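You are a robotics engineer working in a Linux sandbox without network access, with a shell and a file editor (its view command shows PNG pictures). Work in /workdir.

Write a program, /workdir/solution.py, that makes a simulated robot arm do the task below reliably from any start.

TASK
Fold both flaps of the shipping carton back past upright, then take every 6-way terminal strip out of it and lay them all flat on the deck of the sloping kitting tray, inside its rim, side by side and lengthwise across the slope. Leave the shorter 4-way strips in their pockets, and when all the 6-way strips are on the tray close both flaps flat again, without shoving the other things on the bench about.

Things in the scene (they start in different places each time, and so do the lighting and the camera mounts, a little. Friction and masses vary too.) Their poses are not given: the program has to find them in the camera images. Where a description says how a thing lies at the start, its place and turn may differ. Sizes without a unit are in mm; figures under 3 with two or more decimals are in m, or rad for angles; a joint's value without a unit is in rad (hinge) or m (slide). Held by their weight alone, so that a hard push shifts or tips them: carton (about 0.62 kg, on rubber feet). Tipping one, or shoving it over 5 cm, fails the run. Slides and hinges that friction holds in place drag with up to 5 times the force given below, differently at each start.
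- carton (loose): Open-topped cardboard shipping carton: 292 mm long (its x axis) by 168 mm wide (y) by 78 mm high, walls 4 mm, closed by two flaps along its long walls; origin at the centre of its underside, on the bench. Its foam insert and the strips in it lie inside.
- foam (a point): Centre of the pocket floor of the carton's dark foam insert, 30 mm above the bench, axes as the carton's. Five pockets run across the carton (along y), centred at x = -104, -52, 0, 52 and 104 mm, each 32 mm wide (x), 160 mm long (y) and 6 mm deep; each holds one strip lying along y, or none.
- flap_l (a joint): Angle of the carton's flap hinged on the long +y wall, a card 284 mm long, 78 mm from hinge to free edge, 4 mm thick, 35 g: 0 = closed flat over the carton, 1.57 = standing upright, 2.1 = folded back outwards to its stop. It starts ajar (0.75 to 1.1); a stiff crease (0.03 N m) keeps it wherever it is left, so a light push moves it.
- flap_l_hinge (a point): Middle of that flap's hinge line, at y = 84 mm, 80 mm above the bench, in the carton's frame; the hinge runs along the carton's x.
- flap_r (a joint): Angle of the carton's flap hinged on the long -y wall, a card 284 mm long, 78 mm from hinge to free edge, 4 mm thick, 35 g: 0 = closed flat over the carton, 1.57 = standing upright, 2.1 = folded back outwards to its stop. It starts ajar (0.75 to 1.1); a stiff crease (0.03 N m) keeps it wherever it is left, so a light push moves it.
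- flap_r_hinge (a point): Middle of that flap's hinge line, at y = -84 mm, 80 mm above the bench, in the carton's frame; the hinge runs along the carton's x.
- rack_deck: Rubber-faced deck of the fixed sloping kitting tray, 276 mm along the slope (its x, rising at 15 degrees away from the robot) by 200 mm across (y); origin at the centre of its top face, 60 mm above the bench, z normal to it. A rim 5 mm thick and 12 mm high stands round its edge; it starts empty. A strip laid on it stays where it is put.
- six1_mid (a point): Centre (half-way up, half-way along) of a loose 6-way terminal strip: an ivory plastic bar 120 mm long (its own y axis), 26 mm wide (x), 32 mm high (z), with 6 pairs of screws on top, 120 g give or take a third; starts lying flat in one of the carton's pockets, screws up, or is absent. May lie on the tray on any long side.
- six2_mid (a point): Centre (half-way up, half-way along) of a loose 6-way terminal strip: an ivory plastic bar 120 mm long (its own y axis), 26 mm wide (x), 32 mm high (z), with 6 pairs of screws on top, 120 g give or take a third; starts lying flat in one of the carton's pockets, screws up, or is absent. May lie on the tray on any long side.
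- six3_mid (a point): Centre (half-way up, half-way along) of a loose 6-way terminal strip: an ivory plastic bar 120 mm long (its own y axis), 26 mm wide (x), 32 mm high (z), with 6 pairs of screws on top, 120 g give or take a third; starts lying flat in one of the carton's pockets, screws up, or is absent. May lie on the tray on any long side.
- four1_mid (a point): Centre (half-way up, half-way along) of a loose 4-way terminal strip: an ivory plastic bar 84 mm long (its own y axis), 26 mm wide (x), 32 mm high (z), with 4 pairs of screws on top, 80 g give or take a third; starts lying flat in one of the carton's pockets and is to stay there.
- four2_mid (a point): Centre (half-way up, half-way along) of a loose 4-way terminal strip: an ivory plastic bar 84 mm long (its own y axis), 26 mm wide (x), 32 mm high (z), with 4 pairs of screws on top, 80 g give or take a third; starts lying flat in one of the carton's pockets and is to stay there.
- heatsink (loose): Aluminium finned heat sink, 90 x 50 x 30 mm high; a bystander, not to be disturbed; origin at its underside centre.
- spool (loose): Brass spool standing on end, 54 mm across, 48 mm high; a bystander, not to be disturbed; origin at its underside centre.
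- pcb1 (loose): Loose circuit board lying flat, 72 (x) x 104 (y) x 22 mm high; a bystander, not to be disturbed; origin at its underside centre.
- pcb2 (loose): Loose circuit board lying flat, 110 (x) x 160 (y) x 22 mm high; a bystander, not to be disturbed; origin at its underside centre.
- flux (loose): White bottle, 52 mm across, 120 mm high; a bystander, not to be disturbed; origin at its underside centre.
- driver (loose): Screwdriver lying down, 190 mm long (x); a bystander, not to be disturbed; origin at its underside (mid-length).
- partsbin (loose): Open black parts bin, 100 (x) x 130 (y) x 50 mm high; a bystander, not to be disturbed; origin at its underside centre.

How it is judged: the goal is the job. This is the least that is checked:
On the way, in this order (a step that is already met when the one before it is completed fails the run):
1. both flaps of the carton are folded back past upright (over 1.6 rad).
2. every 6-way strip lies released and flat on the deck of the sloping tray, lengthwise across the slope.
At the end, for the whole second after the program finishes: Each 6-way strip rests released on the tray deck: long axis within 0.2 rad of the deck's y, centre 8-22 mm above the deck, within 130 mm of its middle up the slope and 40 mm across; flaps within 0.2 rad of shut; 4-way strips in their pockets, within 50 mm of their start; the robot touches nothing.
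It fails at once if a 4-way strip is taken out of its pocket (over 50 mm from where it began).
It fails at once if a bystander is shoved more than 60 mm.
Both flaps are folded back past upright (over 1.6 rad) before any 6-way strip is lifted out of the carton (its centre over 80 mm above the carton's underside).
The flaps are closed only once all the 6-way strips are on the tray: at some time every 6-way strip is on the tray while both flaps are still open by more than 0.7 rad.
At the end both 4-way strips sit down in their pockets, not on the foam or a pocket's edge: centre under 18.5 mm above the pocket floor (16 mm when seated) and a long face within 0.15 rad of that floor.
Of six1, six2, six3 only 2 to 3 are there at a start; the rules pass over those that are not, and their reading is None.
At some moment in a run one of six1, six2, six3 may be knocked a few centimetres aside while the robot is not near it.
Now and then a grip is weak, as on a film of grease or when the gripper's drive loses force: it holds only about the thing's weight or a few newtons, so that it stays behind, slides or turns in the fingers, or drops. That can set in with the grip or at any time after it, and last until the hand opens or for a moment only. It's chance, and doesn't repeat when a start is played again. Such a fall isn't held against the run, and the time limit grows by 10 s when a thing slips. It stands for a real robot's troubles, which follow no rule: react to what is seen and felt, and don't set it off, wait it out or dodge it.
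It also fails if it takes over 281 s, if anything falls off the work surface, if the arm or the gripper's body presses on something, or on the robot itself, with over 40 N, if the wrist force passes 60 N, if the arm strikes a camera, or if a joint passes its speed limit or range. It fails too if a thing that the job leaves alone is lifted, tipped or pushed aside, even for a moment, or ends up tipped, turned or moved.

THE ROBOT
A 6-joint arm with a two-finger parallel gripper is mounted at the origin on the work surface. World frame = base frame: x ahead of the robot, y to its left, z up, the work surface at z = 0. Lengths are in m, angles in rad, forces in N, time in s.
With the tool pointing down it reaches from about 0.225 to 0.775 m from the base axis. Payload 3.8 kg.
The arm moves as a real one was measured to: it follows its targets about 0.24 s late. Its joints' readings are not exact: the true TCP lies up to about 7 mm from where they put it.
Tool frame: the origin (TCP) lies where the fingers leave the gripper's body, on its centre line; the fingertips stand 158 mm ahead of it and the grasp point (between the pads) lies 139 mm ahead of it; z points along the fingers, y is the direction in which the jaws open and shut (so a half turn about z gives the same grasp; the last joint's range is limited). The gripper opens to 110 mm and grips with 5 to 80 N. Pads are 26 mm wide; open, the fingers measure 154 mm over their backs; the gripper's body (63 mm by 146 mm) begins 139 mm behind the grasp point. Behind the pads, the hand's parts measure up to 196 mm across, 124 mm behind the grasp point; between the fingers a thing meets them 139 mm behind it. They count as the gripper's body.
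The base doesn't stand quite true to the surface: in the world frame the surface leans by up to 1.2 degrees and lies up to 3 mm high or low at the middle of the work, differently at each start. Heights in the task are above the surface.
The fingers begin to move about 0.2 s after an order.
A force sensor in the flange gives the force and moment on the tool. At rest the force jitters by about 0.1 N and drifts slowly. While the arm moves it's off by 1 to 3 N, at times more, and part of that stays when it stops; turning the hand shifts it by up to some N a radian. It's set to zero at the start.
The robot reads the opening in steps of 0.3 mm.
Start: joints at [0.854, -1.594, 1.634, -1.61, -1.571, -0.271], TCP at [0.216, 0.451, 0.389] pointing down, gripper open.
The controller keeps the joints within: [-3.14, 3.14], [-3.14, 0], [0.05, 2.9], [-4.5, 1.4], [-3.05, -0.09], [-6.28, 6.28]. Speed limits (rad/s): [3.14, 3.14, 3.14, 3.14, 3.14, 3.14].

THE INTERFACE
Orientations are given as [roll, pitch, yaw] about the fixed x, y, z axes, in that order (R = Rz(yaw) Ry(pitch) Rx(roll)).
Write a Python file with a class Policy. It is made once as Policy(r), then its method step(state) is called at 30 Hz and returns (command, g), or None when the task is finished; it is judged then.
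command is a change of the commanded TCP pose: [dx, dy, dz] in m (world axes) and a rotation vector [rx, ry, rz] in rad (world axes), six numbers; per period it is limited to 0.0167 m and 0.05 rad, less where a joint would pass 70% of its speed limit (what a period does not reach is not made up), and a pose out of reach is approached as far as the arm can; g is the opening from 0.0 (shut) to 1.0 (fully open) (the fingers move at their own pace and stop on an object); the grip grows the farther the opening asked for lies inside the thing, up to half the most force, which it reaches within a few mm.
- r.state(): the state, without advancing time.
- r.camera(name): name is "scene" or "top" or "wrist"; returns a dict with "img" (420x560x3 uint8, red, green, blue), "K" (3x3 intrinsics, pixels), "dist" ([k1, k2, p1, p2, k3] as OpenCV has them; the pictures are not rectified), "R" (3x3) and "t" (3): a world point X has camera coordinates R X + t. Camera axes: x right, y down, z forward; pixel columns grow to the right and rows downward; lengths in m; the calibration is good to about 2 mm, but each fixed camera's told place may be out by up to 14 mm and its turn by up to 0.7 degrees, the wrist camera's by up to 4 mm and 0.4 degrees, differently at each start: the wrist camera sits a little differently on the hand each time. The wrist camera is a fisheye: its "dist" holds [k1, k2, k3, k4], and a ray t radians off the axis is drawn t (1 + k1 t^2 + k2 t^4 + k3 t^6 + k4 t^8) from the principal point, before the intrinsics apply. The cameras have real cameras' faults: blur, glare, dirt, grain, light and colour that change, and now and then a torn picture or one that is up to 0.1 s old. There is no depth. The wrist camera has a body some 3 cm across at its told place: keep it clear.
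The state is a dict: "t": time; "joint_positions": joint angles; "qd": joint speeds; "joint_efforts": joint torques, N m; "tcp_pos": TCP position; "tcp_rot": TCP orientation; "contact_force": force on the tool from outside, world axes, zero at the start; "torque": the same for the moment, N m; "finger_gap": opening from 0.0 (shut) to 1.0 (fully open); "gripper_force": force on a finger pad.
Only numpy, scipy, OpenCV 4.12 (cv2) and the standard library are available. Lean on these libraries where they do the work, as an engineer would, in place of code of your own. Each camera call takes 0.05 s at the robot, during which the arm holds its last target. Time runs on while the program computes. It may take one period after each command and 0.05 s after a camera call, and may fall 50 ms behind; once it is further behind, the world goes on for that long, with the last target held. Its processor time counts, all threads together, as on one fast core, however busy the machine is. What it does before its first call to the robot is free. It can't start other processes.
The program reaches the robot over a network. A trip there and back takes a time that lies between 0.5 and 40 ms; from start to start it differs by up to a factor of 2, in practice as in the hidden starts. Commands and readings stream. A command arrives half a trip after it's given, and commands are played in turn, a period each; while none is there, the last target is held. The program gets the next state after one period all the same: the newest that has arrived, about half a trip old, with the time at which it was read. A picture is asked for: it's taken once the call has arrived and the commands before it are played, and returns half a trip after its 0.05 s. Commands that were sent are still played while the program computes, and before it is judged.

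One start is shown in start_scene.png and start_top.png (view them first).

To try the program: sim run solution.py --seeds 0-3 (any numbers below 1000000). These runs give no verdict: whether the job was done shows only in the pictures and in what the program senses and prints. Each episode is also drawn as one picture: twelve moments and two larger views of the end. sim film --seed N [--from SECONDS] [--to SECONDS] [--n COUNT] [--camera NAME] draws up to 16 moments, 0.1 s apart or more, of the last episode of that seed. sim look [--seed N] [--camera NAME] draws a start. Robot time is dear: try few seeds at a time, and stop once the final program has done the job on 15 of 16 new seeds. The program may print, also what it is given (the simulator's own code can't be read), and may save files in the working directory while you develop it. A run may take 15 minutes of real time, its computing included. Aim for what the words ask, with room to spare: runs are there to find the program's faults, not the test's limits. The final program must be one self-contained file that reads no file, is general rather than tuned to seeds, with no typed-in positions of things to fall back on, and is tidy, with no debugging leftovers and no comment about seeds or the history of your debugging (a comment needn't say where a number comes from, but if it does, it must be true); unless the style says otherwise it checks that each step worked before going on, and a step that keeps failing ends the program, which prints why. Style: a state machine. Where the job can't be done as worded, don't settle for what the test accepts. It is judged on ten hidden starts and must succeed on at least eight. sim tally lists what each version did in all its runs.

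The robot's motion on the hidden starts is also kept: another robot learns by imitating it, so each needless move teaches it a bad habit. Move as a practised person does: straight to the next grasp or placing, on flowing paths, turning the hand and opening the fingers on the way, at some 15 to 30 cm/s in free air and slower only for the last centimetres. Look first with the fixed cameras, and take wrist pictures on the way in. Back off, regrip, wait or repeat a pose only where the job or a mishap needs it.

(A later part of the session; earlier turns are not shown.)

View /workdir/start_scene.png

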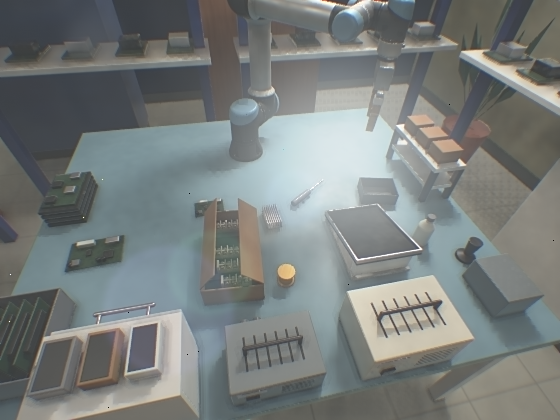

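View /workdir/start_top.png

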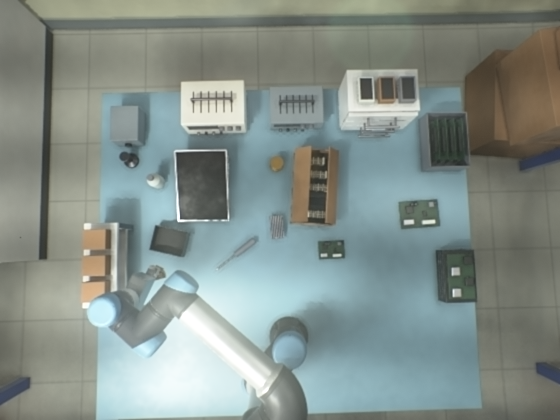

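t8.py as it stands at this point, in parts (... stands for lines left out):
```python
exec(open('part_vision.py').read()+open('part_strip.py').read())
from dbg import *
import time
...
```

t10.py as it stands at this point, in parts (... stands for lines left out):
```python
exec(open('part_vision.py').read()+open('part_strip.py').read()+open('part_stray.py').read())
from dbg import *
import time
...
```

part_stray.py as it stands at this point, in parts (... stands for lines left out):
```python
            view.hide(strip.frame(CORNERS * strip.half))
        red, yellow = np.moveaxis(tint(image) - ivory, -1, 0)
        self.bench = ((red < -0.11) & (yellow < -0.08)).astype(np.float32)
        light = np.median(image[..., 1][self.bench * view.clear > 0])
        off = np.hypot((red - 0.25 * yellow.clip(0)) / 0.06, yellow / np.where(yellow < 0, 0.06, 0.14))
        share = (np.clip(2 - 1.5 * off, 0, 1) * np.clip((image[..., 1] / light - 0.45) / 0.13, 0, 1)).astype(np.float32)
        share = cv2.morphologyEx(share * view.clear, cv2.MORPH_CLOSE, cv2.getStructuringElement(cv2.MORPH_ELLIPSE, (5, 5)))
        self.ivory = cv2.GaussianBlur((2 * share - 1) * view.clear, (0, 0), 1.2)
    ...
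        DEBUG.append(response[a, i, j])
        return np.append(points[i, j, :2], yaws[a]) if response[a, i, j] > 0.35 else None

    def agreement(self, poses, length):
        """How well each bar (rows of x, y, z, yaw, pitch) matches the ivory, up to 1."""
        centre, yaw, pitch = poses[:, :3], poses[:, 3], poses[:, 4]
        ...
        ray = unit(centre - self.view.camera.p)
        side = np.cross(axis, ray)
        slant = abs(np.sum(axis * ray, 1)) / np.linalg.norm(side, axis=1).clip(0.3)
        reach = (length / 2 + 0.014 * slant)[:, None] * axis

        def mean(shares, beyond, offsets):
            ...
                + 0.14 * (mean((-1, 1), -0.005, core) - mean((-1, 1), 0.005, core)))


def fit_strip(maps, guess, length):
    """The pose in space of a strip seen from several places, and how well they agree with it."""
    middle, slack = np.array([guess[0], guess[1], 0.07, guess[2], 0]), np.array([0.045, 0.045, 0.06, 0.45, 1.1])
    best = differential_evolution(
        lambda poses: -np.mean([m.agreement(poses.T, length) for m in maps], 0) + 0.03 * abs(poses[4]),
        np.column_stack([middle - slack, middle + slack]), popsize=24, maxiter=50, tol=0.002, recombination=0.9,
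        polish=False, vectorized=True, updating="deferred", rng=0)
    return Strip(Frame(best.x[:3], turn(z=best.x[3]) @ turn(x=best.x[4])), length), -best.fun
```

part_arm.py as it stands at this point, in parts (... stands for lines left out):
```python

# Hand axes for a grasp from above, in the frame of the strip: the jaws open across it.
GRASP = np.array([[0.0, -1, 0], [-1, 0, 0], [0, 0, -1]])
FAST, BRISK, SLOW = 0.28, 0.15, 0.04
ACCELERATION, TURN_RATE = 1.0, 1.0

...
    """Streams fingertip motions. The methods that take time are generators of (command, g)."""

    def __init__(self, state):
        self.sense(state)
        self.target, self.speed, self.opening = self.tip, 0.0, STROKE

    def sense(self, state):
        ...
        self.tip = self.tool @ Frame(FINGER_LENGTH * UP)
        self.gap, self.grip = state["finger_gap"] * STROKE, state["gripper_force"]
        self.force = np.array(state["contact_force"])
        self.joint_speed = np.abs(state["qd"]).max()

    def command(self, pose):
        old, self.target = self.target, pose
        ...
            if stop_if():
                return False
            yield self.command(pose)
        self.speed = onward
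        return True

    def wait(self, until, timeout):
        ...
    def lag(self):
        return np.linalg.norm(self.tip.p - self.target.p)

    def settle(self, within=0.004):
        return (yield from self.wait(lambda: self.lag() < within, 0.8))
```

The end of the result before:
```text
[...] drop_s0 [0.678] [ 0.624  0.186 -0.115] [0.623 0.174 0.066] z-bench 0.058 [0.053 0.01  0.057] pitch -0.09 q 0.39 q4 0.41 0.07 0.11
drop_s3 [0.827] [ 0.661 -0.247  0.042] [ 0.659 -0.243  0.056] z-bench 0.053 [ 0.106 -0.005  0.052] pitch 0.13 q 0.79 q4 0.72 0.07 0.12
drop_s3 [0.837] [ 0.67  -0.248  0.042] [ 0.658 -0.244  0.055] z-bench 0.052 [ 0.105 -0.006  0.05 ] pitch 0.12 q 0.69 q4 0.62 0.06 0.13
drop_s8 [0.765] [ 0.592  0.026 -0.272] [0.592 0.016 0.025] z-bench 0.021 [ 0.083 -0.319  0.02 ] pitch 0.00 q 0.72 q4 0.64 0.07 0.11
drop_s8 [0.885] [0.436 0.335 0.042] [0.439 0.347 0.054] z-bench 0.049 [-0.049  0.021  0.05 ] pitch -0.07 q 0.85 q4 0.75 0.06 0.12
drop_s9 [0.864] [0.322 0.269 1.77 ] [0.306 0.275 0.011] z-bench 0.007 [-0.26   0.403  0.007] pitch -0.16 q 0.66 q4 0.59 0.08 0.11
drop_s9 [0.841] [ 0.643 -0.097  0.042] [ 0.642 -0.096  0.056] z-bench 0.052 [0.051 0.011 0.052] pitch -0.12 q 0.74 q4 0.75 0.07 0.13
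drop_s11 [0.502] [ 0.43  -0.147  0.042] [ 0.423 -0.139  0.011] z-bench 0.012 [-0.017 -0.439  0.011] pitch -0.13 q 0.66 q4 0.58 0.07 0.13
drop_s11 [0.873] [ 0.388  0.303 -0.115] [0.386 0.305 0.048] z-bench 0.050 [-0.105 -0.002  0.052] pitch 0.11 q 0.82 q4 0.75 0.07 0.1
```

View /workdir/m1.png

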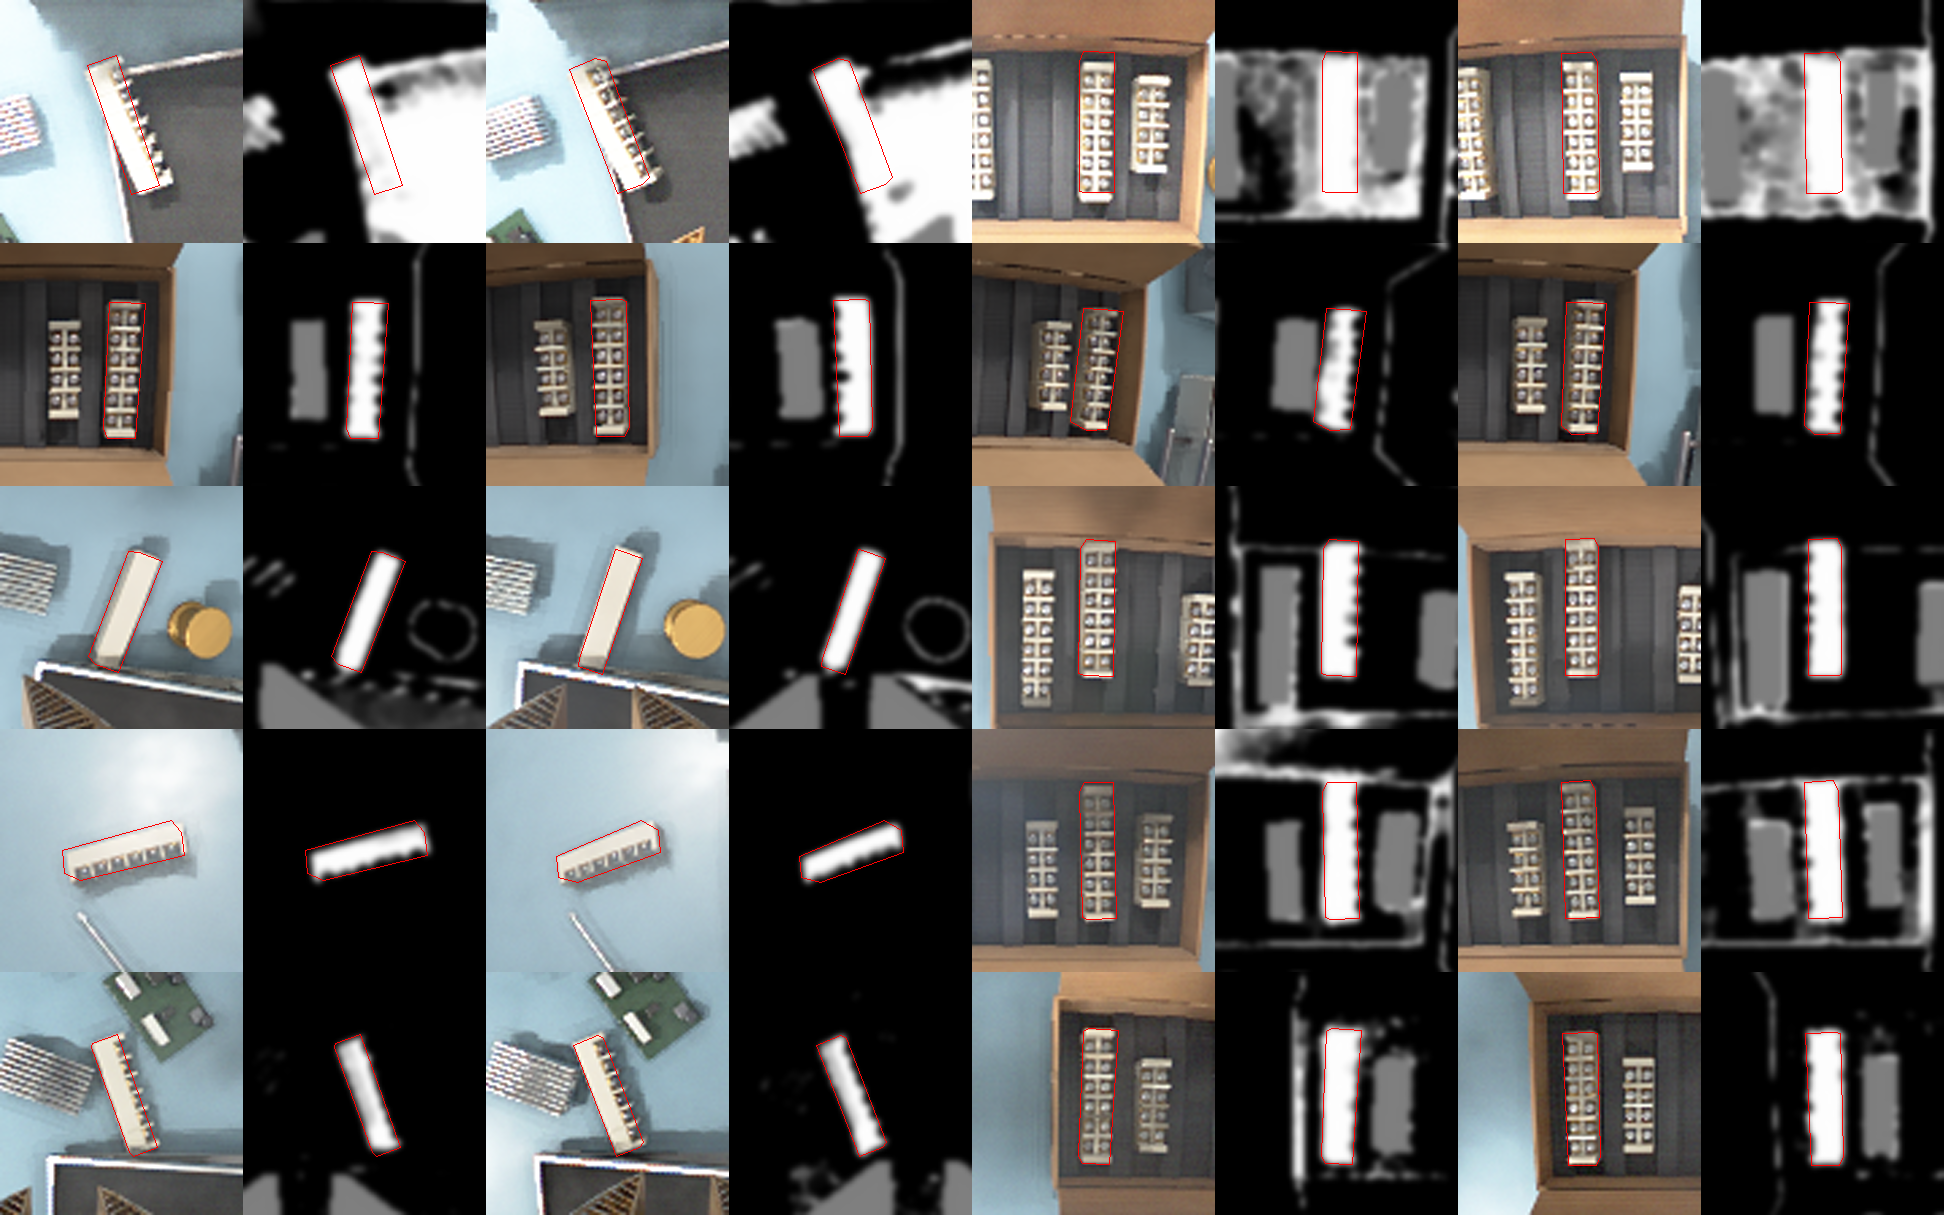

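```bash
cd /workdir; python3 - <<'E'
s=open('part_vision.py').read()
s=s.replace('''Returns the share of marks found where the fit has them."""''','''Returns the share of marks found, on the worst part."""''')
s=s.replace('''        return float(np.mean(seen & (abs(miss) < 1.0)))
''','''        found = seen & (abs(miss) < 1.2)
        return min(found[part == i].mean() for i in np.flatnonzero(np.bincount(part) >= 10))

    def refit(self, view):
        """Fit when the thing may not be where it was expected."""
        return self.fit(view, search=0.04)
''')
s=s.replace('''    def cast(self, eye, targets):''','''    def refit(self, view):
        """Try each flap at all its angles before fitting."""
        feature = self.feature(view)

        def merit(side, angle):
            self.expect_flap(side, angle)
            part, _, pixels, normals = self.visible_marks(view)
            answers = self.answer(feature, pixels[None], 3 * normals[None])[0][part == 1 + SIDES.index(side)]
            return np.tanh(answers / 20).sum() / (len(answers) + 10)

        for side in SIDES:
            self.expect_flap(side, max(np.arange(0, 2.11, 0.15), key=lambda angle: merit(side, angle)))
        return super().refit(view)

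    def solids(self):
        frames = self.parts(self.q)
        return [(frames[part] @ Frame(centre), half) for part, centre, half in self.BOXES]

    def cast(self, eye, targets):''')
s=s.replace('''    def marks(self, view):
        run = np.linspace(-0.95''','''    def solids(self):
        x, y = DECK_HALF
        boxes = ([((0, 0, -0.04), (x, y, 0.04))] + [((s * (x - 0.0025), 0, 0.006), (0.0025, y, 0.006)) for s in SIDES]
                 + [((0, s * (y - 0.0025), 0.006), (x, 0.0025, 0.006)) for s in SIDES])
        return [(self.frame @ Frame(centre), np.array(half)) for centre, half in boxes]

    def marks(self, view):
        run = np.linspace(-0.95''')
s=s.replace("reaches=(6, 3, 2)","reaches=(7, 3, 2)")
s=s.replace('''CORNERS = np''','''def yaw_of(frame):
    return np.arctan2(frame.R[1, 0], frame.R[0, 0])


CORNERS = np''').replace('''

# ---------------------------------------------------------------- pictures''','''

def box_distance(points, frame, half):
    """Distance from points to a box, negative inside it."""
    excess = abs(frame.local(points)) - half
    return np.linalg.norm(excess.clip(0), axis=-1) + excess.max(-1).clip(None, 0)


# ---------------------------------------------------------------- pictures''')
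open('part_vision.py','w').write(s)

s=open('part_strip.py').read()
s=s.replace('''def strip_evidence(view, frame, well, points):
    """For a grid of points over a well: +1 on ivory, -1 on the dark floor, 0 where it is hidden."""
''','''def strip_evidence(view, frame, well):
    """A grid of points over a well, and for each +1 on ivory, -1 on the dark floor, 0 if it is hidden."""
    points = grid(*(np.arange(-h, h + CELL / 2, CELL) for h in well.half), well.seat + 0.8 * STRIP_HEIGHT)
''').replace("return np.zeros(known.shape, np.float32)","return points, np.zeros(known.shape, np.float32)").replace("    return np.where(known, np.clip(5","    return points, np.where(known, np.clip(5")
s=s.replace("0.0, 0.0, 0.012)\n","0.0, 0.0, 0.012)\nCELL = 0.002\n")
s=s.replace('''    step, angles = 0.002, np.arange(-5, 6) * 0.06
    xs, ys = (np.arange(-h, h + step / 2, step) for h in well.half)
    points = grid(xs, ys, well.seat + 0.65 * STRIP_HEIGHT)
    evidence = strip_evidence(view, frame, well, points)
''','''    points, evidence = strip_evidence(view, frame, well)
    angles = np.arange(-5, 6) * 0.06
''').replace("Frame((xs[i], ys[j], well","Frame((*points[i, j, :2], well").replace("(xs[0], ys[0])","points[0, 0, :2]").replace("step","CELL")
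s=s.replace("score.max() / len(window)","score.max() / (np.correlate(profile != 0, abs(window), \"same\")[score.argmax()] + 10)")
open('part_strip.py','w').write(s)

s=open('part_stray.py').read()
s=s.replace("np.median(image[..., 1][self.bench * view.clear > 0])","np.percentile(np.append(image[..., 1][self.bench * view.clear > 0], 100), 88)").replace("- 0.45) / 0.13","- 0.42) / 0.13")
s=s.replace("poses, length):","poses):").replace("(length / 2 + 0.014","(SIX / 2 + 0.014").replace("guess, length):","guess):").replace("poses.T, length)","poses.T)").replace("best.x[4])), length)","best.x[4])), SIX)")
s+='''

# A fingertip pose and opening. The tips are `along` the strip from its centre and `depth` below it.
Grasp = namedtuple("Grasp", "pose opening along depth careful")


def pocket_grasp(carton, strip):
    """The grasp for a seated strip. In an end pocket the outer finger has to clear the wall too."""
    x, y, z = strip.frame.p
    x = np.clip((x + POCKETS[pocket_of(strip)]) / 2, -0.1035, 0.1035)
    return Grasp(carton.frame @ Frame((x, y, z - 0.004), GRASP), OPEN, 0.0, 0.004, False)


def hand_points(opening):
    """Points on the fingers' backs and on the gripper's body, in the fingertip frame."""
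    rise = np.r_[0:0.06:0.006, 0.06:0.14:0.012]
    backs = [(opening / 2 + min(0.003 + 0.41 * h, 0.026), h) for h in rise]
    body = [(y, h) for y in (0, 0.04, 0.075) for h in (0.145, 0.17, 0.2)]
    return np.array([(x * w, s * y, -h) for outline, w in ((backs, PAD_HALF_WIDTH), (body, 0.032))
                     for y, h in outline for x in (-1, 0, 1) for s in SIDES])


def stray_grasp(strip, solids, maps, failed):
    """The grasp of a strip in any place that best keeps the fingers clear of what is round it."""
    pitch = np.arcsin(strip.frame.R[2, 1])
    frame = strip.frame @ Frame(R=turn(x=np.clip(pitch, -0.5, 0.5) - pitch))
    solids = [solid for solid in solids if box_distance(frame.p, *solid) < 0.2]
    outlines = {opening: hand_points(opening) for opening in (0.040, 0.048, 0.058)}
    alongs = np.linspace(-0.036, 0.036, 7)

    # Bystanders have no model: beside the strip they show as a lack of bench colour.
    beside = np.array([frame(grid(np.r_[-0.036:-0.021:0.004, 0.024:0.039:0.004], a + np.linspace(-0.016, 0.016, 5), 0))
                       for a in alongs]).reshape(len(alongs), -1, 3)
    crowded = 1 - np.max([sample(m.bench, m.view.project(beside)) for m in maps], 0).mean(1)

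    grasps, points, costs = [], [], []
    for (along, crowding), roll, opening, shift, depth in product(
            zip(alongs, crowded), (0, -0.2, 0.2, -0.4, 0.4), outlines, (0, -0.004, 0.004, -0.01, 0.01), (0.006, -0.002)):
        gap = opening / 2 * np.cos(roll) - abs(shift) - 0.015
        if gap > 0:
            pose = frame @ Frame((shift, along * np.cos(pitch - np.clip(pitch, -0.5, 0.5)), -depth), turn(y=roll) @ GRASP)
            grasps.append(Grasp(pose, opening, along, depth, True))
            points.append(pose(outlines[opening]))
            costs.append((max(0.008 - gap, 0) / 0.004) ** 2 + 8 * crowding + (along / 0.03) ** 2 + 4 * abs(roll)
                         + 100 * abs(shift) - 120 * depth + 20 * opening
                         + 3 * sum(np.linalg.norm(pose.p - p) < 0.008 for p in failed))
    clearance = np.min([box_distance(np.array(points), *solid).min(1) for solid in solids], 0)
    best = np.argmin(costs + ((0.005 - clearance).clip(0) / 0.003) ** 2)
    DEBUG.append(("grasp", clearance[best], costs[best], grasps[best][1:], frame.local(grasps[best].pose.p), (frame.R.T@grasps[best].pose.R)[0,2]))
    return grasps[best]
'''
open('part_stray.py','w').write(s)
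s=open('part_vision.py').read().replace("from enum import Enum, auto\n","from enum import Enum, auto\nfrom itertools import product\n").replace("import namedtuple","import Counter, namedtuple")
open('part_vision.py','w').write(s)

s=open('part_arm.py').read()
s=s.replace("        self.joint_speed = np.abs(state[\"qd\"]).max()\n","        if self.grip > FIRM_GRIP:\n            self.held_width = self.gap\n")
s=s.replace("        self.sense(state)\n        self.target","        self.held_width = STRIP_WIDTH\n        self.sense(state)\n        self.target")
s=s.replace("FAST, BRISK, SLOW = 0.28, 0.15, 0.04","OPEN, SQUEEZE, EMPTY_GAP, FIRM_GRIP = 0.036, 0.014, 0.020, 35.0\nFAST, BRISK, SLOW, CREEP = 0.28, 0.15, 0.07, 0.018")
s=s[:s.index("    def settle")]+'''    def settle(self, within=0.004):
        """Let the arm catch up. If it cannot reach the target, take its own pose as the target."""
        if not (yield from self.wait(lambda: self.lag() < within, 1.2)) and self.lag() > 0.004:
            self.target = self.tip

    def recoil(self):
        """Stop short of the target at once, a little back from where the fingertips are."""
        goal = self.tip(-0.003 * UP)
        while (distance := np.linalg.norm(goal - self.target.p)) > 1e-6:
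            yield self.command(Frame(self.target.p + (goal - self.target.p) * min(0.016 / distance, 1), self.target.R))

    def pushed(self, limit):
        """A test for the force having changed by more than the limit from what it is now."""
        start = self.force
        return lambda: np.linalg.norm(self.force - start) > limit
'''
s=s.replace("        self.speed = onward\n","        self.speed = onward\n")
open('part_arm.py','w').write(s)
E
cat > part_policy.py <<'E'


# ---------------------------------------------------------------- the job

GOOD_FIT = 0.6                      # share of a model's marks that a picture has to show
FOLDED_BACK, SHUT = 1.72, 0.14      # flap angles that count as done
OVER_FLAPS, CARRY_HEIGHT, SEARCH_HEIGHT = 0.182, 0.195, 0.21    # fingertip heights
SLOTS = -0.06, 0.0, 0.06            # places up the slope of the deck
MOST_VISITS, TIME_LIMIT = 9, 270.0


class State(Enum):
    SURVEY = auto()
    APPROACH = auto()
    OPEN_FLAPS = auto()
    TAKE_STOCK = auto()
    GRASP = auto()
    CARRY = auto()
    PLACE = auto()
    CHECK_TRAY = auto()
    RETURN = auto()
    SEARCH = auto()
    CLOSE_FLAPS = auto()
    FINAL_CHECK = auto()
    DONE = auto()


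class Failure(Exception):
    """A step has kept failing."""


def pocket_of(strip):
    return int(abs(POCKETS - strip.frame.p[0]).argmin())


def seated(strip):
    return abs(strip.frame.p[0] - POCKETS[pocket_of(strip)]) < 0.006 and abs(yaw_of(strip.frame)) < 0.11


def well_laid(strip):
    """Whether a strip lies across the slope and clear of the rim."""
    corners = strip.frame(CORNERS * strip.half)[:, :2]
    return abs(yaw_of(strip.frame)) < 0.13 and np.all(abs(corners) < TRAY_WELL.half - 0.002)


class Policy:
    """Each state is the generator method of the same name: it yields commands and returns the next state."""

    def __init__(self, r):
        self.robot, self.arm = r, None
        self.state, self.commands = State.SURVEY, self.run()
        self.carton = self.tray = None
        self.camera_to_tool = self.mount_error = self.ivory = None
        self.total = 0                      # how many 6-way strips there are
        self.fours, self.waiting = [], []   # strips seated in the carton, in its frame
        self.laid = []                      # strips laid on the tray, in the deck's frame
        self.hold = self.slot = None        # the present grasp and the place it is bound for
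        self.failed_grasps = []
        self.tray_slack = 0.02              # how far the tray may be from where it is thought to be
        self.closed = False

    def step(self, state):
        if self.arm is None:
            self.arm = Arm(state)
        self.arm.sense(state)
        return next(self.commands, None)

    def run(self):
        visits = Counter()
        try:
            while self.state is not State.DONE:
                visits[self.state] += 1
                if visits[self.state] > MOST_VISITS or self.arm.time > TIME_LIMIT:
                    raise Failure("it has been tried too often or for too long")
                LOG("%.1f" % self.arm.time, self.state.name)
                self.state = yield from getattr(self, self.state.name.lower())()
            print(f"Done: {len(self.laid)} six-way strips lie on the tray and the carton is closed.")
        except Failure as why:
            print(f"Stopped in {self.state.name}: {why}.")

    # ---- looking

    def wrist_view(self, holding=False):
        view = View(self.robot.camera("wrist"), fisheye=True)
        tool = view.camera @ self.camera_to_tool
        view.camera.p -= tool.R @ self.mount_error
        view.hide_hand(tool, self.arm.gap)
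        if holding:
            centre = self.hold.along, 0, FINGER_LENGTH - self.hold.depth
            view.hide(tool(CORNERS * (0.068, self.arm.gap / 2 + 0.005, 0.018) + centre))
        return view

    def sight(self, model, slack=0.0, holding=False):
        """Fit a model to a wrist picture. A doubtful one taken on the move is taken again at rest."""
        for _ in range(4):
            resting, before = self.arm.lag() < 0.005, model.q.copy()
            view = self.wrist_view(holding)
            share = model.fit(view, slack)
            if share < GOOD_FIT and resting:
                model.q = before.copy()
                share = model.refit(view)
            LOG("  sight %s %.2f" % (type(model).__name__, share), (model.q[:3] - before[:3]) * 1e3, model.q[3:], resting)
            if share >= GOOD_FIT and (resting or np.linalg.norm(model.q[:3] - before[:3]) < slack + 0.005):
                return view
            model.q = before
            yield from self.arm.settle()
        raise Failure(f"the {type(model).__name__.lower()} cannot be made out")

    def read_tray(self, view, tray):
        return [strip for strip in flat_strips(view, tray.frame, TRAY_WELL, (SIX,)) if well_laid(strip)]

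    def read_carton(self, view):
        """The 4-way and the 6-way strips in view. A pocket that began with a 4-way strip keeps it."""
        strips = flat_strips(view, self.carton.frame, CARTON_WELL, (SIX, FOUR))
        homes = {pocket_of(strip) for strip in self.fours}
        short = [s for s in strips if (pocket_of(s) in homes if homes else s.length == FOUR)]
        return short, sorted((s for s in strips if s not in short), key=lambda s: s.frame.p[0])

    def known_strips(self):
        return ([strip.carried_by(self.carton.frame) for strip in self.fours + self.waiting]
                + [strip.carried_by(self.tray.frame) for strip in self.laid])

    def bench_height(self, point):
        weights = [1 / (np.linalg.norm(point[:2] - m.q[:2]) + 0.01) for m in (self.carton, self.tray)]
        return np.average([self.carton.q[2], self.tray.q[2]], weights=weights)

    def rest_on_support(self, strip):
        """Lay a measured strip exactly on the deck, foam or bench, if that is where it seems to lie."""
        supports = ((self.tray.frame, DECK_HALF, 0.015), (self.carton.frame, CARTON_WELL.half, 0.049),
                    (Frame(self.bench_height(strip.frame.p) * UP), np.full(2, np.inf), 0.015))
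        for frame, half, height in supports:
            pose = frame.inverse() @ strip.frame
            ends = pose([(0, -SIX / 2, 0), (0, SIX / 2, 0)])
            if np.all(abs(ends[:, :2]) < half) and abs(pose.p[2] - height) < 0.012 and abs(pose.R[2, 1]) < 0.2:
                return Strip(frame @ Frame((*pose.p[:2], height), turn(z=np.arctan2(-pose.R[0, 1], pose.R[1, 1]))), SIX)
        return strip

    # ---- ways

    def over_carton(self, x, y, z, *pace):
        return Via(self.carton.frame((x, y, z)), self.carton.frame.R @ GRASP, *pace)

    def over_tray(self, x, y, z, *pace):
        return Via(self.tray.frame((x, y, z)), self.tray.frame.R @ GRASP, *pace)

    def viewpoint(self, below):
        """The pose, within reach, that puts the wrist camera over a point."""
        place = np.asarray(below)[:2] + self.carton.frame.R[:2, :2] @ (0, -0.095)
        place = unit(place) * np.clip(np.linalg.norm(place), REACH[0] + 0.04, REACH[1] - 0.03)
        return Via(np.append(place, SEARCH_HEIGHT), self.carton.frame.R @ GRASP)

    def way(self, start, end, height, margin):
        """Vias to `end` from a start (either may be in the carton) that pass the flaps at the given height."""
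        shares = np.linspace(0, 1, 41)
        line = self.carton.frame.local(start.p + shares[:, None] * (end.p - start.p))
        near = np.flatnonzero(np.all(abs(line[:, :2]) < np.add((0.146, 0.125), margin), 1))
        rotations = Slerp((0, 1), Rotation.from_matrix([start.R, end.R]))
        return [Via(self.carton.frame((*line[i, :2], height)), rotations(shares[i]).as_matrix(), FAST, 0.06)
                for i in near[[0, -1][:len(near)]] if line[i, 2] < height - 0.003] + [end]

    def travel(self, end, onward=0.0):
        """Take the empty hand somewhere, first lifting it clear of whatever it is among."""
        here = self.arm.target
        clear = Via(here.p + max(0.14 - here.p[2], 0) * UP, here.R)
        yield from self.arm.move(clear, *self.way(clear, end, OVER_FLAPS, 0.025), onward=onward)

    # ---- states

    def survey(self):
        """Find carton and tray from above, and see from the fingers how the wrist camera sits."""
        for _ in range(4):
            view = View(self.robot.camera("top"), fisheye=False)
            self.carton, self.tray = survey(view)
            shares = self.carton.fit(view, 0.012), self.tray.fit(view, 0.012)
            LOG("  survey", shares)
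            if min(shares) > 0.45:
                break
            yield self.arm.command(self.arm.target)
        else:
            raise Failure("the carton and the tray cannot both be found")
        for _ in range(3):
            view, fingers = View(self.robot.camera("wrist"), fisheye=True), Fingers(self.arm.tool, self.arm.gap)
            self.camera_to_tool = view.camera.inverse() @ self.arm.tool
            if fingers.fit(view, reaches=(4, 2)) > GOOD_FIT:
                self.mount_error = fingers.q
                return State.APPROACH
        raise Failure("the fingers cannot be made out in the wrist picture")

    def approach(self):
        self.arm.opening = OPEN
        yield from self.arm.move(self.over_carton(0, 0, 0.19))
        yield from self.arm.settle(0.015)
        from_above = self.carton.q[:3].copy()
        yield from self.sight(self.carton, slack=0.045)
        self.tray.q[:2] += self.carton.q[:2] - from_above[:2]
        self.tray.q[2] = self.carton.q[2]
        return State.OPEN_FLAPS

    def open_flaps(self):
        """Dip between the flaps and sweep each one back, rising with its edge so as not to rub on it."""
        for side in SIDES:
            if self.carton.flap(side) > FOLDED_BACK:
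                continue
            angles = np.linspace(min(self.carton.flap(side), 1.4), np.pi / 2, 4)
            ys = HINGE_Y - FLAP_WIDTH * np.cos(angles) - PAD_HALF_WIDTH - 0.002
            zs = HINGE_Z + FLAP_WIDTH * np.sin(angles) - 0.02
            entry = side * (ys[0] - 0.012)
            vias = [self.over_carton(0, entry, zs[0] - 0.004, FAST, 0.015)]
            vias += [self.over_carton(0, side * y, z, BRISK, 0.01) for y, z in zip(ys, zs)]
            if self.carton.frame.local(self.arm.target.p)[2] > 0.17:
                vias.insert(0, self.over_carton(0, entry, 0.17))
            if not (yield from self.arm.move(*vias, self.over_carton(0, side * 0.095, zs[-1], BRISK),
                                             stop_if=self.arm.pushed(20))):
                yield from self.arm.recoil()
                yield from self.arm.move(Via(self.arm.target.p + 0.05 * UP, self.arm.target.R))
                return State.APPROACH
            yield from self.arm.settle(0.012)
            self.carton.expect_flap(side, 1.9)
        return State.TAKE_STOCK

    def take_stock(self):
        """With the camera over the carton, check the flaps and see which strips lie where."""
        for x in 0.0, 0.0, -0.04, 0.04:
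            if x or abs(self.carton.frame.local(self.arm.target.p)[1] + 0.08) > 0.03:
                yield from self.arm.move(self.over_carton(x, -0.07, OVER_FLAPS))
            yield from self.arm.settle(0.0049)
            view = yield from self.sight(self.carton)
            if min(self.carton.q[6:]) < FOLDED_BACK:
                return State.OPEN_FLAPS
            fours, sixes = self.read_carton(view)
            if self.total or (len(fours) == 2 and len(sixes) >= 2):
                break
        if not self.total:
            if len(fours) != 2:
                raise Failure("the 4-way strips cannot be told from the 6-way strips")
            self.fours, self.total = fours, max(len(sixes), 2)
            self.ivory = learn_ivory(view, [strip.carried_by(self.carton.frame) for strip in fours + sixes])
        self.waiting = [strip for strip in sixes if seated(strip)]
        if len(self.waiting) + len(self.laid) < self.total:
            return State.SEARCH
        if self.waiting:
            self.hold = pocket_grasp(self.carton, self.waiting.pop(0))
            return State.GRASP
        if len(fours) < 2 or not all(map(seated, fours)):
            print("A 4-way strip does not seem to sit properly in its pocket.")
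        return State.CLOSE_FLAPS

    def grasp(self):
        arm, pose = self.arm, self.hold.pose
        arm.opening = self.hold.opening
        if self.hold.careful:
            above = Via(np.append(pose.p[:2], max(pose.p[2] + 0.09, OVER_FLAPS)), pose.R)
            yield from arm.move(above, Via(pose.p + 0.07 * UP, pose.R), Via(pose.p + 0.03 * UP, pose.R, SLOW), onward=CREEP,
                                stop_if=arm.pushed(12))
            last, blocked = [Via(pose.p, pose.R, CREEP)], arm.pushed(9)
        else:
            last = [Via(pose(-0.07 * UP), pose.R), Via(pose(-0.02 * UP), pose.R, BRISK), Via(pose.p, pose.R, SLOW)]
            blocked = arm.pushed(12)
        yield from arm.move(*last, stop_if=blocked)
        yield from arm.wait(lambda: blocked() or arm.lag() < 0.006, 1.0)
        if blocked():
            yield from arm.recoil()
        short_by = np.linalg.norm(arm.target.p - pose.p)
        LOG("  short", short_by)
        for _ in range(3 if short_by < 0.012 else 0):
            arm.opening = SQUEEZE
            if (yield from arm.wait(lambda: arm.grip > FIRM_GRIP, 0.7)) and arm.gap > EMPTY_GAP:
                self.hold = self.hold._replace(depth=self.hold.depth - short_by)
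                return State.CARRY
            LOG("  weak", arm.gap, arm.grip)
            missed, arm.opening = arm.gap < EMPTY_GAP, self.hold.opening
            yield from arm.wait(lambda: arm.gap > arm.opening - 0.003, 0.7)
            if missed:
                break
        self.failed_grasps.append(pose.p)
        return State.SEARCH

    def carry(self):
        """Lift the strip and take it to just above the tray, where a picture settles its place."""
        arm, here = self.arm, self.arm.target
        self.slot = self.free_slot(np.empty(0))
        out = Via(here.p + 0.03 * UP, here.R, BRISK)
        height = CARRY_HEIGHT + 0.02 * self.hold.careful
        clear = Via(out.p + max(0.17 - out.p[2], 0) * UP, here.R, FAST, 0.06) if self.hold.careful else out
        above = self.over_tray(self.slot, self.hold.along, 0.09)
        if not (yield from arm.move(out, clear, *self.way(clear, above, height, 0.06), onward=0.1,
                                    stop_if=lambda: arm.gap < EMPTY_GAP)):
            return self.lost()
        view = yield from self.sight(self.tray, self.tray_slack, holding=True)
        self.tray_slack = 0.0
        points, evidence = strip_evidence(view, self.tray.frame, TRAY_WELL)
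        taken = cv2.morphologyEx(evidence, cv2.MORPH_OPEN, np.ones((7, 9))) > 0.8
        self.slot = self.free_slot(points[taken & (abs(points[..., 1]) < 0.075), 0])
        LOG("  slot", self.slot)
        return State.PLACE

    def free_slot(self, taken):
        """The lowest of the usual places on the deck that is free, or else the one with most room."""
        taken = np.concatenate([taken, [np.inf]] + [s.frame(CORNERS * s.half)[:, 0] for s in self.laid])

        def room(x):
            return abs(taken - x).min()

        return next((x for x in SLOTS if room(x) > 0.034), None if False else max(np.arange(-0.1, 0.101, 0.005), key=room))

    def lost(self):
        print("A strip has slipped out of the fingers.")
        self.arm.opening = OPEN
        return State.SEARCH

    def place(self):
        """Set the strip down with a light grip, so that it gives way in the fingers if it lands early."""
        arm, hold = self.arm, self.hold
        height = max(STRIP_HEIGHT / 2 - 0.002 * hold.careful - hold.depth, 0.006)
        arm.opening, pressed = arm.held_width + 0.001, arm.pushed(14)

        def trouble():
            return arm.grip < 1 or pressed()

        yield from arm.move(self.over_tray(self.slot, hold.along, height + 0.05),
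                            self.over_tray(self.slot, hold.along, height + 0.02, SLOW if hold.careful else BRISK),
                            self.over_tray(self.slot, hold.along, height, SLOW), stop_if=trouble)
        yield from arm.wait(lambda: trouble() or arm.lag() < 0.005, 1.0)
        if trouble():
            LOG("  trouble", arm.grip, arm.force, self.tray.frame.local(arm.tip.p))
            yield from arm.recoil()
        arm.opening = max(OPEN, arm.held_width + 0.012)
        yield from arm.wait(lambda: arm.gap > arm.held_width + 0.004, 1.0)
        yield from arm.move(self.over_tray(self.slot, hold.along, height + 0.03, BRISK),
                            self.over_tray(self.slot, hold.along, 0.11), onward=0.1)
        return State.CHECK_TRAY

    def check_tray(self):
        """Count the strips that lie properly. If some are lacking, look again from a better place."""
        for attempt in range(2):
            if attempt:
                yield from self.travel(self.viewpoint(self.tray.frame.p))
                yield from self.arm.settle()
            view = yield from self.sight(self.tray)
            self.laid = self.read_tray(view, self.tray)
            if len(self.laid) + len(self.waiting) >= self.total:
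                return State.DONE if self.closed else State.RETURN
        return State.SEARCH

    def come_back(self):
        """Go to the next strip, or past the 4-way strips to the first flap, looking in on the way."""
        self.arm.opening = OPEN
        x, y = self.waiting[0].frame.p[:2] if self.waiting else (0, -0.13)
        yield from self.travel(self.over_carton(x, y, OVER_FLAPS), onward=0.1)
        view = yield from self.sight(self.carton)
        fours, sixes = self.read_carton(view)
        if min(self.carton.q[6:]) < FOLDED_BACK:
            return State.TAKE_STOCK
        if not self.waiting:
            return State.CLOSE_FLAPS if not sixes and len(fours) == 2 and all(map(seated, fours)) else State.TAKE_STOCK
        for strip in sixes:
            if pocket_of(strip) == pocket_of(self.waiting[0]) and strip.length == SIX and seated(strip):
                self.hold, self.waiting = pocket_grasp(self.carton, strip), self.waiting[1:]
                return State.GRASP
        return State.TAKE_STOCK

    def search(self):
        """Find a 6-way strip that is neither seated nor laid, measure it from two sides and plan its grasp."""
        middle = (self.carton.frame.p + self.tray.frame.p) / 2
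        rejected = []
        for place in (self.arm.target.p, middle, self.tray.frame.p, self.carton.frame.p, middle * 0.55, middle * 1.3):
            seen = yield from self.ivory_map(place)
            while (guess := seen.best_bar(seen.view.camera.p, 0.28, rejected)) is not None and len(rejected) < 8:
                across = 0.06 * np.array([np.cos(guess[2]), np.sin(guess[2])])
                maps = []
                for spot in sorted((guess[:2] + across, guess[:2] - across),
                                   key=lambda p: np.linalg.norm(self.viewpoint(p).p - self.arm.target.p)):
                    maps.append((yield from self.ivory_map(spot)))
                strip, agreement = fit_strip(maps, guess)
                LOG("  stray", guess, strip.frame.p, strip.frame.R[2, 1], agreement)
                if agreement > 0.38:
                    return self.adopt(self.rest_on_support(strip), maps)
                rejected.append(guess)
        raise Failure("a 6-way strip is missing and cannot be found")

    def ivory_map(self, below):
        yield from self.travel(self.viewpoint(below))
        yield from self.arm.settle()
        return IvoryMap(self.wrist_view(), self.ivory, self.known_strips())

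    def adopt(self, strip, maps):
        on_deck = strip.carried_by(self.tray.frame.inverse())
        LOG("  adopt", strip.frame.p, on_deck.frame.p, self.carton.frame.local(strip.frame.p))
        if abs(on_deck.frame.p[2] - 0.015) < 0.001 and well_laid(on_deck) and len(self.read_tray(maps[-1].view, self.tray)):
            return State.CHECK_TRAY
        bench = Frame((*strip.frame.p[:2], self.bench_height(strip.frame.p) - 0.1)), np.array([0.5, 0.5, 0.1])
        solids = [bench] + self.carton.solids() + self.tray.solids() + [(s.frame, s.half) for s in self.known_strips()]
        self.hold = stray_grasp(strip, solids, maps, self.failed_grasps)
        return State.GRASP

    def close_flaps(self):
        """Reach behind each flap and follow it round and down with the fingertips."""
        arm = self.arm
        for side in SIDES[::-1]:
            angle = self.carton.flap(side)
            if angle < SHUT:
                continue
            if angle > 1.0:
                behind = HINGE_Y - FLAP_WIDTH * np.cos(angle) + PAD_HALF_WIDTH + 0.016
                vias = self.way(arm.target, self.over_carton(0, side * behind, OVER_FLAPS - 0.004), OVER_FLAPS, -0.02)
                if self.carton.flap(-side) < SHUT:
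                    vias = [self.over_carton(0, -side * 0.03, 0.12), self.over_carton(0, side * 0.06, OVER_FLAPS), vias[-1]]
                vias += [self.over_carton(0, side * behind, 0.138, FAST, 0.015)]
                arc = np.linspace(np.pi / 2, 0.2, 6)
            else:
                vias, arc = [], np.linspace(angle + 0.4, 0.2, 4)
            vias += [self.over_carton(0, side * (HINGE_Y - 0.058 * np.cos(a) + PAD_HALF_WIDTH),
                                      HINGE_Z + 0.002 + 0.058 * np.sin(a), BRISK) for a in arc]
            pressed = arm.pushed(14)
            yield from arm.move(*vias, self.over_carton(0, side * 0.039, 0.083, SLOW), stop_if=pressed)
            yield from arm.wait(lambda: pressed() or arm.lag() < 0.004, 1.0)
            if pressed():
                yield from arm.recoil()
            self.carton.expect_flap(side, 0.0)
        yield from arm.move(self.over_carton(0, 0, 0.16))
        return State.FINAL_CHECK

    def final_check(self):
        """See that the flaps are shut and, from above, that the strips still lie as they were laid."""
        yield from self.arm.settle(0.02)
        yield from self.sight(self.carton)
        if max(self.carton.q[6:]) > SHUT:
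            return State.CLOSE_FLAPS
        self.closed = True
        view, tray = View(self.robot.camera("top"), fisheye=False), Tray(self.tray.q)
        if tray.refit(view) > GOOD_FIT and len(self.read_tray(view, tray)) >= self.total:
            return State.DONE
        yield from self.travel(self.viewpoint(self.tray.frame.p), onward=0.1)
        return State.CHECK_TRAY


def LOG(*a):
    np.set_printoptions(precision=3, suppress=True, linewidth=200)
    d = [x for x in DEBUG if not isinstance(x, np.ndarray)]
    if d: print("    ", *d)
    DEBUG.clear()
    print(*a)
E
sed -i 's/State.RETURN/State.COME_BACK/; s/RETURN = auto/COME_BACK = auto/; s/None if False else //' part_policy.py
cat > go.sh <<'E'
cat part_vision.py part_strip.py part_stray.py part_arm.py part_policy.py harness.py $2 > dev.py; sim run dev.py --seeds $1 | python3 rn.py run
E
bash go.sh 1,3,4,5
```

```text
seed 1: ran (24.42 s, 0.06 s of it while the program computed)
  peaks (forces smoothed over 0.04 s; joint_speed as a share of its limit): {'wrist_N': 22.71, 'joint_speed': 0.29}
  printed:
    0.0 SURVEY
      survey (np.float64(0.8333333333333334), np.float64(1.0))
    0.0 APPROACH
      sight Carton 0.98 [ 12.443 -25.819  13.323] [-0.005  0.003  0.109  0.999  1.007] False
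    2.9 OPEN_FLAPS
    5.5 TAKE_STOCK
      sight Carton 0.97 [-0.61   0.002 -1.008] [-0.007  0.01   0.107  1.9    1.925] True
         84 x-0 y-6 a-0.02 r0.00 q0.88 m26| 120 x-52 y-3 a0.00 r0.00 q0.90 m47| 120 x52 y0 a-0.02 r0.00 q0.92 m50| 84 x104 y2 a-0.01 r0.00 q0.89 m32|
    5.6 GRASP
      short 0.0
    7.3 CARRY
      sight Tray 1.00 [ 1.572  1.51  -0.926] [-0.006 -0.001 -0.032] False
      slot -0.06
    9.0 PLACE
    10.8 CHECK_TRAY
      sight Tray 1.00 [0.184 0.615 0.028] [-0.004  0.    -0.03 ] False
         120 x-61 y-3 a0.00 r0.00 q0.87 m0|
    10.8 COME_BACK
      sight Carton 1.00 [0.058 2.17  2.919] [-0.     0.002  0.107  1.886  1.925] False
         120 x52 y-1 a-0.01 r0.00 q0.88 m42| 84 x106 y5 a0.10 r0.00 q0.65 m0|
    11.9 GRASP
      short 0.0
    13.4 CARRY
      sight Tray 1.00 [-0.427  0.057  0.114] [-0.005  0.002 -0.03 ] False
      slot 0.0
    15.0 PLACE
    16.8 CHECK_TRAY
      sight Tray 1.00 [ 0.114  0.435 -0.025] [-0.002  0.    -0.03 ] False
         120 x-1 y-1 a-0.00 r0.00 q0.82 m0| 120 x-63 y-0 a-0.03 r0.00 q0.80 m0|
    16.8 COME_BACK
      sight Carton 1.00 [-0.444 -2.667 -3.248] [-0.005  0.012  0.108  1.899  1.951] False
         84 x-0 y-6 a-0.02 r0.00 q0.87 m22| 84 x104 y2 a0.01 r0.00 q0.88 m30|
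    18.3 CLOSE_FLAPS
    22.9 FINAL_CHECK
      sight Carton 0.97 [0.436 0.67  1.381] [-0.006  0.001  0.108  0.025  0.013] False
    Done: 2 six-way strips lie on the tray and the carton is closed.
seed 3: ran (29.67 s, 0.09 s of it while the program computed)
  peaks (forces smoothed over 0.04 s; joint_speed as a share of its limit): {'wrist_N': 6.78, 'joint_speed': 0.28}
  printed:
    0.0 SURVEY
      survey (np.float64(0.8267716535433071), np.float64(0.99375))
    0.0 APPROACH
      sight Carton 0.97 [0.737 8.986 8.941] [-0.001 -0.009  0.015  1.017  1.067] False
    3.4 OPEN_FLAPS
    6.0 TAKE_STOCK
      sight Carton 0.95 [ 0.092  0.734 -1.27 ] [-0.007 -0.014  0.018  1.884  1.931] True
         84 x54 y-6 a0.03 r0.00 q0.88 m30| 84 x-52 y6 a0.01 r0.00 q0.88 m28| 120 x105 y-1 a-0.03 r0.00 q0.91 m50| 120 x-106 y-2 a0.02 r0.00 q0.91 m50|
    6.2 GRASP
      short 0.0
    8.0 CARRY
      sight Tray 0.88 [-17.76    2.467   3.605] [ 0.004  0.001 -0.096] False
      slot -0.06
    10.6 PLACE
    12.4 CHECK_TRAY
      sight Tray 0.93 [-1.311 -0.444 19.731] [ 0.003 -0.002 -0.105] False
      sight Tray 0.91 [-3.652 -0.619 24.007] [ 0.001 -0.001 -0.106] True
         120 x-65 y7 a-0.01 r0.00 q0.81 m0|
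    12.7 COME_BACK
      sight Carton 0.98 [-0.579 -0.364  0.713] [-0.001 -0.007  0.013  1.9    1.931] False
         120 x106 y-1 a-0.01 r0.00 q0.81 m42| 84 x-54 y5 a-0.04 r0.00 q0.86 m19|
    14.8 GRASP
      short 0.0
    16.3 CARRY
      sight Tray 0.84 [11.296 -3.282 -6.494] [ 0.    -0.002 -0.105] False
      sight Tray 0.89 [ 9.53  -0.787 -4.789] [ 0.002 -0.001 -0.105] True
      slot 0.0
    19.2 PLACE
    21.2 CHECK_TRAY
      sight Tray 0.82 [ 2.049  0.26  -3.411] [ 0.003 -0.001 -0.104] False
         120 x-71 y2 a0.01 r0.00 q0.71 m0| 120 x-31 y5 a0.02 r0.00 q0.74 m0|
    21.2 COME_BACK
      sight Carton 1.00 [ 0.017 -0.265 -0.886] [-0.005 -0.013  0.017  1.874  1.953] False
         84 x54 y-5 a0.02 r0.00 q0.88 m27| 84 x-52 y4 a-0.00 r0.00 q0.88 m31|
    23.6 CLOSE_FLAPS
    28.2 FINAL_CHECK
      sight Carton 0.97 [0.547 0.232 2.067] [-0.004 -0.004  0.016  0.023  0.026] False
    Done: 2 six-way strips lie on the tray and the carton is closed.
seed 4: ran (34.85 s, 0.08 s of it while the program computed)
  peaks (forces smoothed over 0.04 s; joint_speed as a share of its limit): {'wrist_N': 7.17, 'joint_speed': 0.25}
  printed:
    0.0 SURVEY
      survey (np.float64(0.8267716535433071), np.float64(1.0))
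    0.0 APPROACH
      sight Carton 0.92 [11.332 -6.342 17.564] [-0.004  0.001 -0.099  1.102  0.949] False
    1.9 OPEN_FLAPS
    4.5 TAKE_STOCK
      sight Carton 0.98 [-0.182 -0.32  -0.852] [-0.008  0.003 -0.1    1.899  1.94 ] True
         120 x2 y-8 a0.03 r0.00 q0.90 m43| 84 x52 y4 a-0.01 r0.00 q0.88 m29| 120 x-52 y12 a0.02 r0.00 q0.90 m41| 120 x-104 y10 a0.01 r0.00 q0.91 m43| 84 x104 y0 a0.00 r0.00 q0.89 m31|
    4.6 GRASP
      short 0.0
    6.5 CARRY
      sight Tray 1.00 [4.676 0.003 0.06 ] [-0.003 -0.    -0.093] False
      slot -0.06
    9.2 PLACE
    11.0 CHECK_TRAY
      sight Tray 1.00 [-0.418  0.331 -0.154] [-0.006  0.001 -0.097] False
         120 x-59 y-2 a0.01 r0.00 q0.90 m0|
    11.0 COME_BACK
      sight Carton 1.00 [0.151 1.177 1.032] [-0.006  0.001 -0.1    1.903  2.016] False
         120 x-52 y11 a0.01 r0.00 q0.88 m42| 120 x0 y-7 a0.03 r0.00 q0.86 m34| 84 x52 y3 a-0.01 r0.00 q0.88 m29| 84 x106 y-2 a0.02 r0.00 q0.87 m23|
    13.1 GRASP
      short 0.0
    14.6 CARRY
      sight Tray 1.00 [ 0.159 -0.076  1.266] [-0.003  0.001 -0.094] False
      slot 0.0
    17.3 PLACE
    19.1 CHECK_TRAY
      sight Tray 1.00 [-0.16   0.34  -0.481] [-0.006  0.001 -0.097] False
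         120 x-1 y-1 a0.01 r0.00 q0.90 m0| 120 x-61 y0 a-0.01 r0.00 q0.78 m0|
    19.1 COME_BACK
      sight Carton 0.98 [-0.231 -0.654 -1.008] [-0.004  0.003 -0.099  1.914  1.995] False
         120 x0 y-8 a0.02 r0.00 q0.91 m43| 84 x52 y4 a0.02 r0.00 q0.87 m26| 84 x104 y-1 a0.01 r0.00 q0.87 m27|
    21.1 GRASP
      short 0.0
    22.7 CARRY
      sight Tray 1.00 [ 0.221 -0.068  0.721] [-0.003  0.001 -0.095] False
      slot 0.06
    25.3 PLACE
    27.1 CHECK_TRAY
      sight Tray 1.00 [-0.347  0.395 -0.239] [-0.005  0.001 -0.099] False
         120 x59 y-0 a0.03 r0.00 q0.91 m0| 120 x-61 y-1 a-0.03 r0.00 q0.81 m0| 120 x-1 y0 a-0.01 r0.00 q0.79 m0|
    27.1 COME_BACK
      sight Carton 1.00 [-0.835 -1.167 -0.727] [-0.011  0.003 -0.1    1.921  1.975] False
         84 x52 y6 a0.00 r0.00 q0.86 m15| 84 x104 y2 a-0.03 r0.00 q0.87 m21|
    28.8 CLOSE_FLAPS
    33.4 FINAL_CHECK
      sight Carton 0.98 [0.826 0.631 1.71 ] [-0.004  0.001 -0.099 -0.023 -0.032] False
    Done: 3 six-way strips lie on the tray and the carton is closed.
seed 5: ran (29.85 s, 0.08 s of it while the program computed)
  peaks (forces smoothed over 0.04 s; joint_speed as a share of its limit): {'wrist_N': 5.32, 'joint_speed': 0.28}
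  printed:
    0.0 SURVEY
      survey (np.float64(0.8559322033898306), np.float64(1.0))
    0.0 APPROACH
      sight Carton 0.99 [ 4.272 -3.556 10.589] [-0.002 -0.001 -0.056  0.905  0.821] False
    3.0 OPEN_FLAPS
    5.8 TAKE_STOCK
      sight Carton 0.92 [ 0.195  0.217 -1.271] [ 0.001 -0.002 -0.057  1.934  1.914] True
         84 x-0 y4 a0.01 r0.00 q0.87 m29| 120 x52 y10 a-0.01 r0.00 q0.91 m43| 84 x-104 y4 a-0.01 r0.00 q0.88 m29| 120 x103 y-6 a-0.04 r0.00 q0.90 m47|
    5.9 GRASP
      short 0.0
    7.7 CARRY
      sight Tray 1.00 [-1.293  4.569 10.055] [ 0.003 -0.003 -0.146] False
      slot -0.06
    10.3 PLACE
    12.0 CHECK_TRAY
      sight Tray 1.00 [-0.87  -0.164  0.63 ] [ 0.006 -0.001 -0.148] False
         120 x-59 y1 a0.01 r0.00 q0.91 m0|
    12.0 COME_BACK
      sight Carton 1.00 [-0.098  0.661  1.63 ] [-0.001 -0.004 -0.057  1.918  1.914] False
         84 x-104 y2 a-0.00 r0.00 q0.86 m22| 120 x106 y-1 a0.01 r0.00 q0.47 m4| 84 x-2 y5 a-0.04 r0.00 q0.55 m0|
    14.1 TAKE_STOCK
      sight Carton 0.94 [-0.18  -0.412 -1.598] [ 0.    -0.002 -0.057  1.922  1.967] True
         84 x-0 y3 a0.03 r0.00 q0.84 m33| 84 x-104 y2 a-0.00 r0.00 q0.88 m33| 120 x104 y-6 a-0.02 r0.00 q0.90 m44|
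    15.1 GRASP
      short 0.0
    16.9 CARRY
      sight Tray 1.00 [ 1.1    0.837 -1.903] [ 0.004 -0.003 -0.146] False
      slot 0.0
    19.5 PLACE
    21.3 CHECK_TRAY
      sight Tray 0.95 [-1.688 -1.466  3.174] [-0.009  0.001 -0.152] False
         120 x1 y1 a0.00 r0.00 q0.87 m0| 120 x-61 y2 a-0.02 r0.00 q0.81 m0|
    21.3 COME_BACK
      sight Carton 0.92 [ 0.034 -0.232 -0.382] [ 0.001 -0.002 -0.057  1.915  1.954] False
         84 x-0 y3 a0.03 r0.00 q0.88 m32| 84 x-104 y2 a0.01 r0.00 q0.88 m32|
    23.8 CLOSE_FLAPS
    28.4 FINAL_CHECK
      sight Carton 0.98 [0.19  0.16  1.501] [ 0.001 -0.    -0.057  0.013  0.01 ] False
    Done: 2 six-way strips lie on the tray and the carton is closed.
seed 1 drawn, picture: /workdir/pics/film_27_1.png
seed 3 drawn, picture: /workdir/pics/film_27_3.png
seed 4 drawn, picture: /workdir/pics/film_27_4.png
seed 5 drawn, picture: /workdir/pics/film_27_5.png
4 run
```

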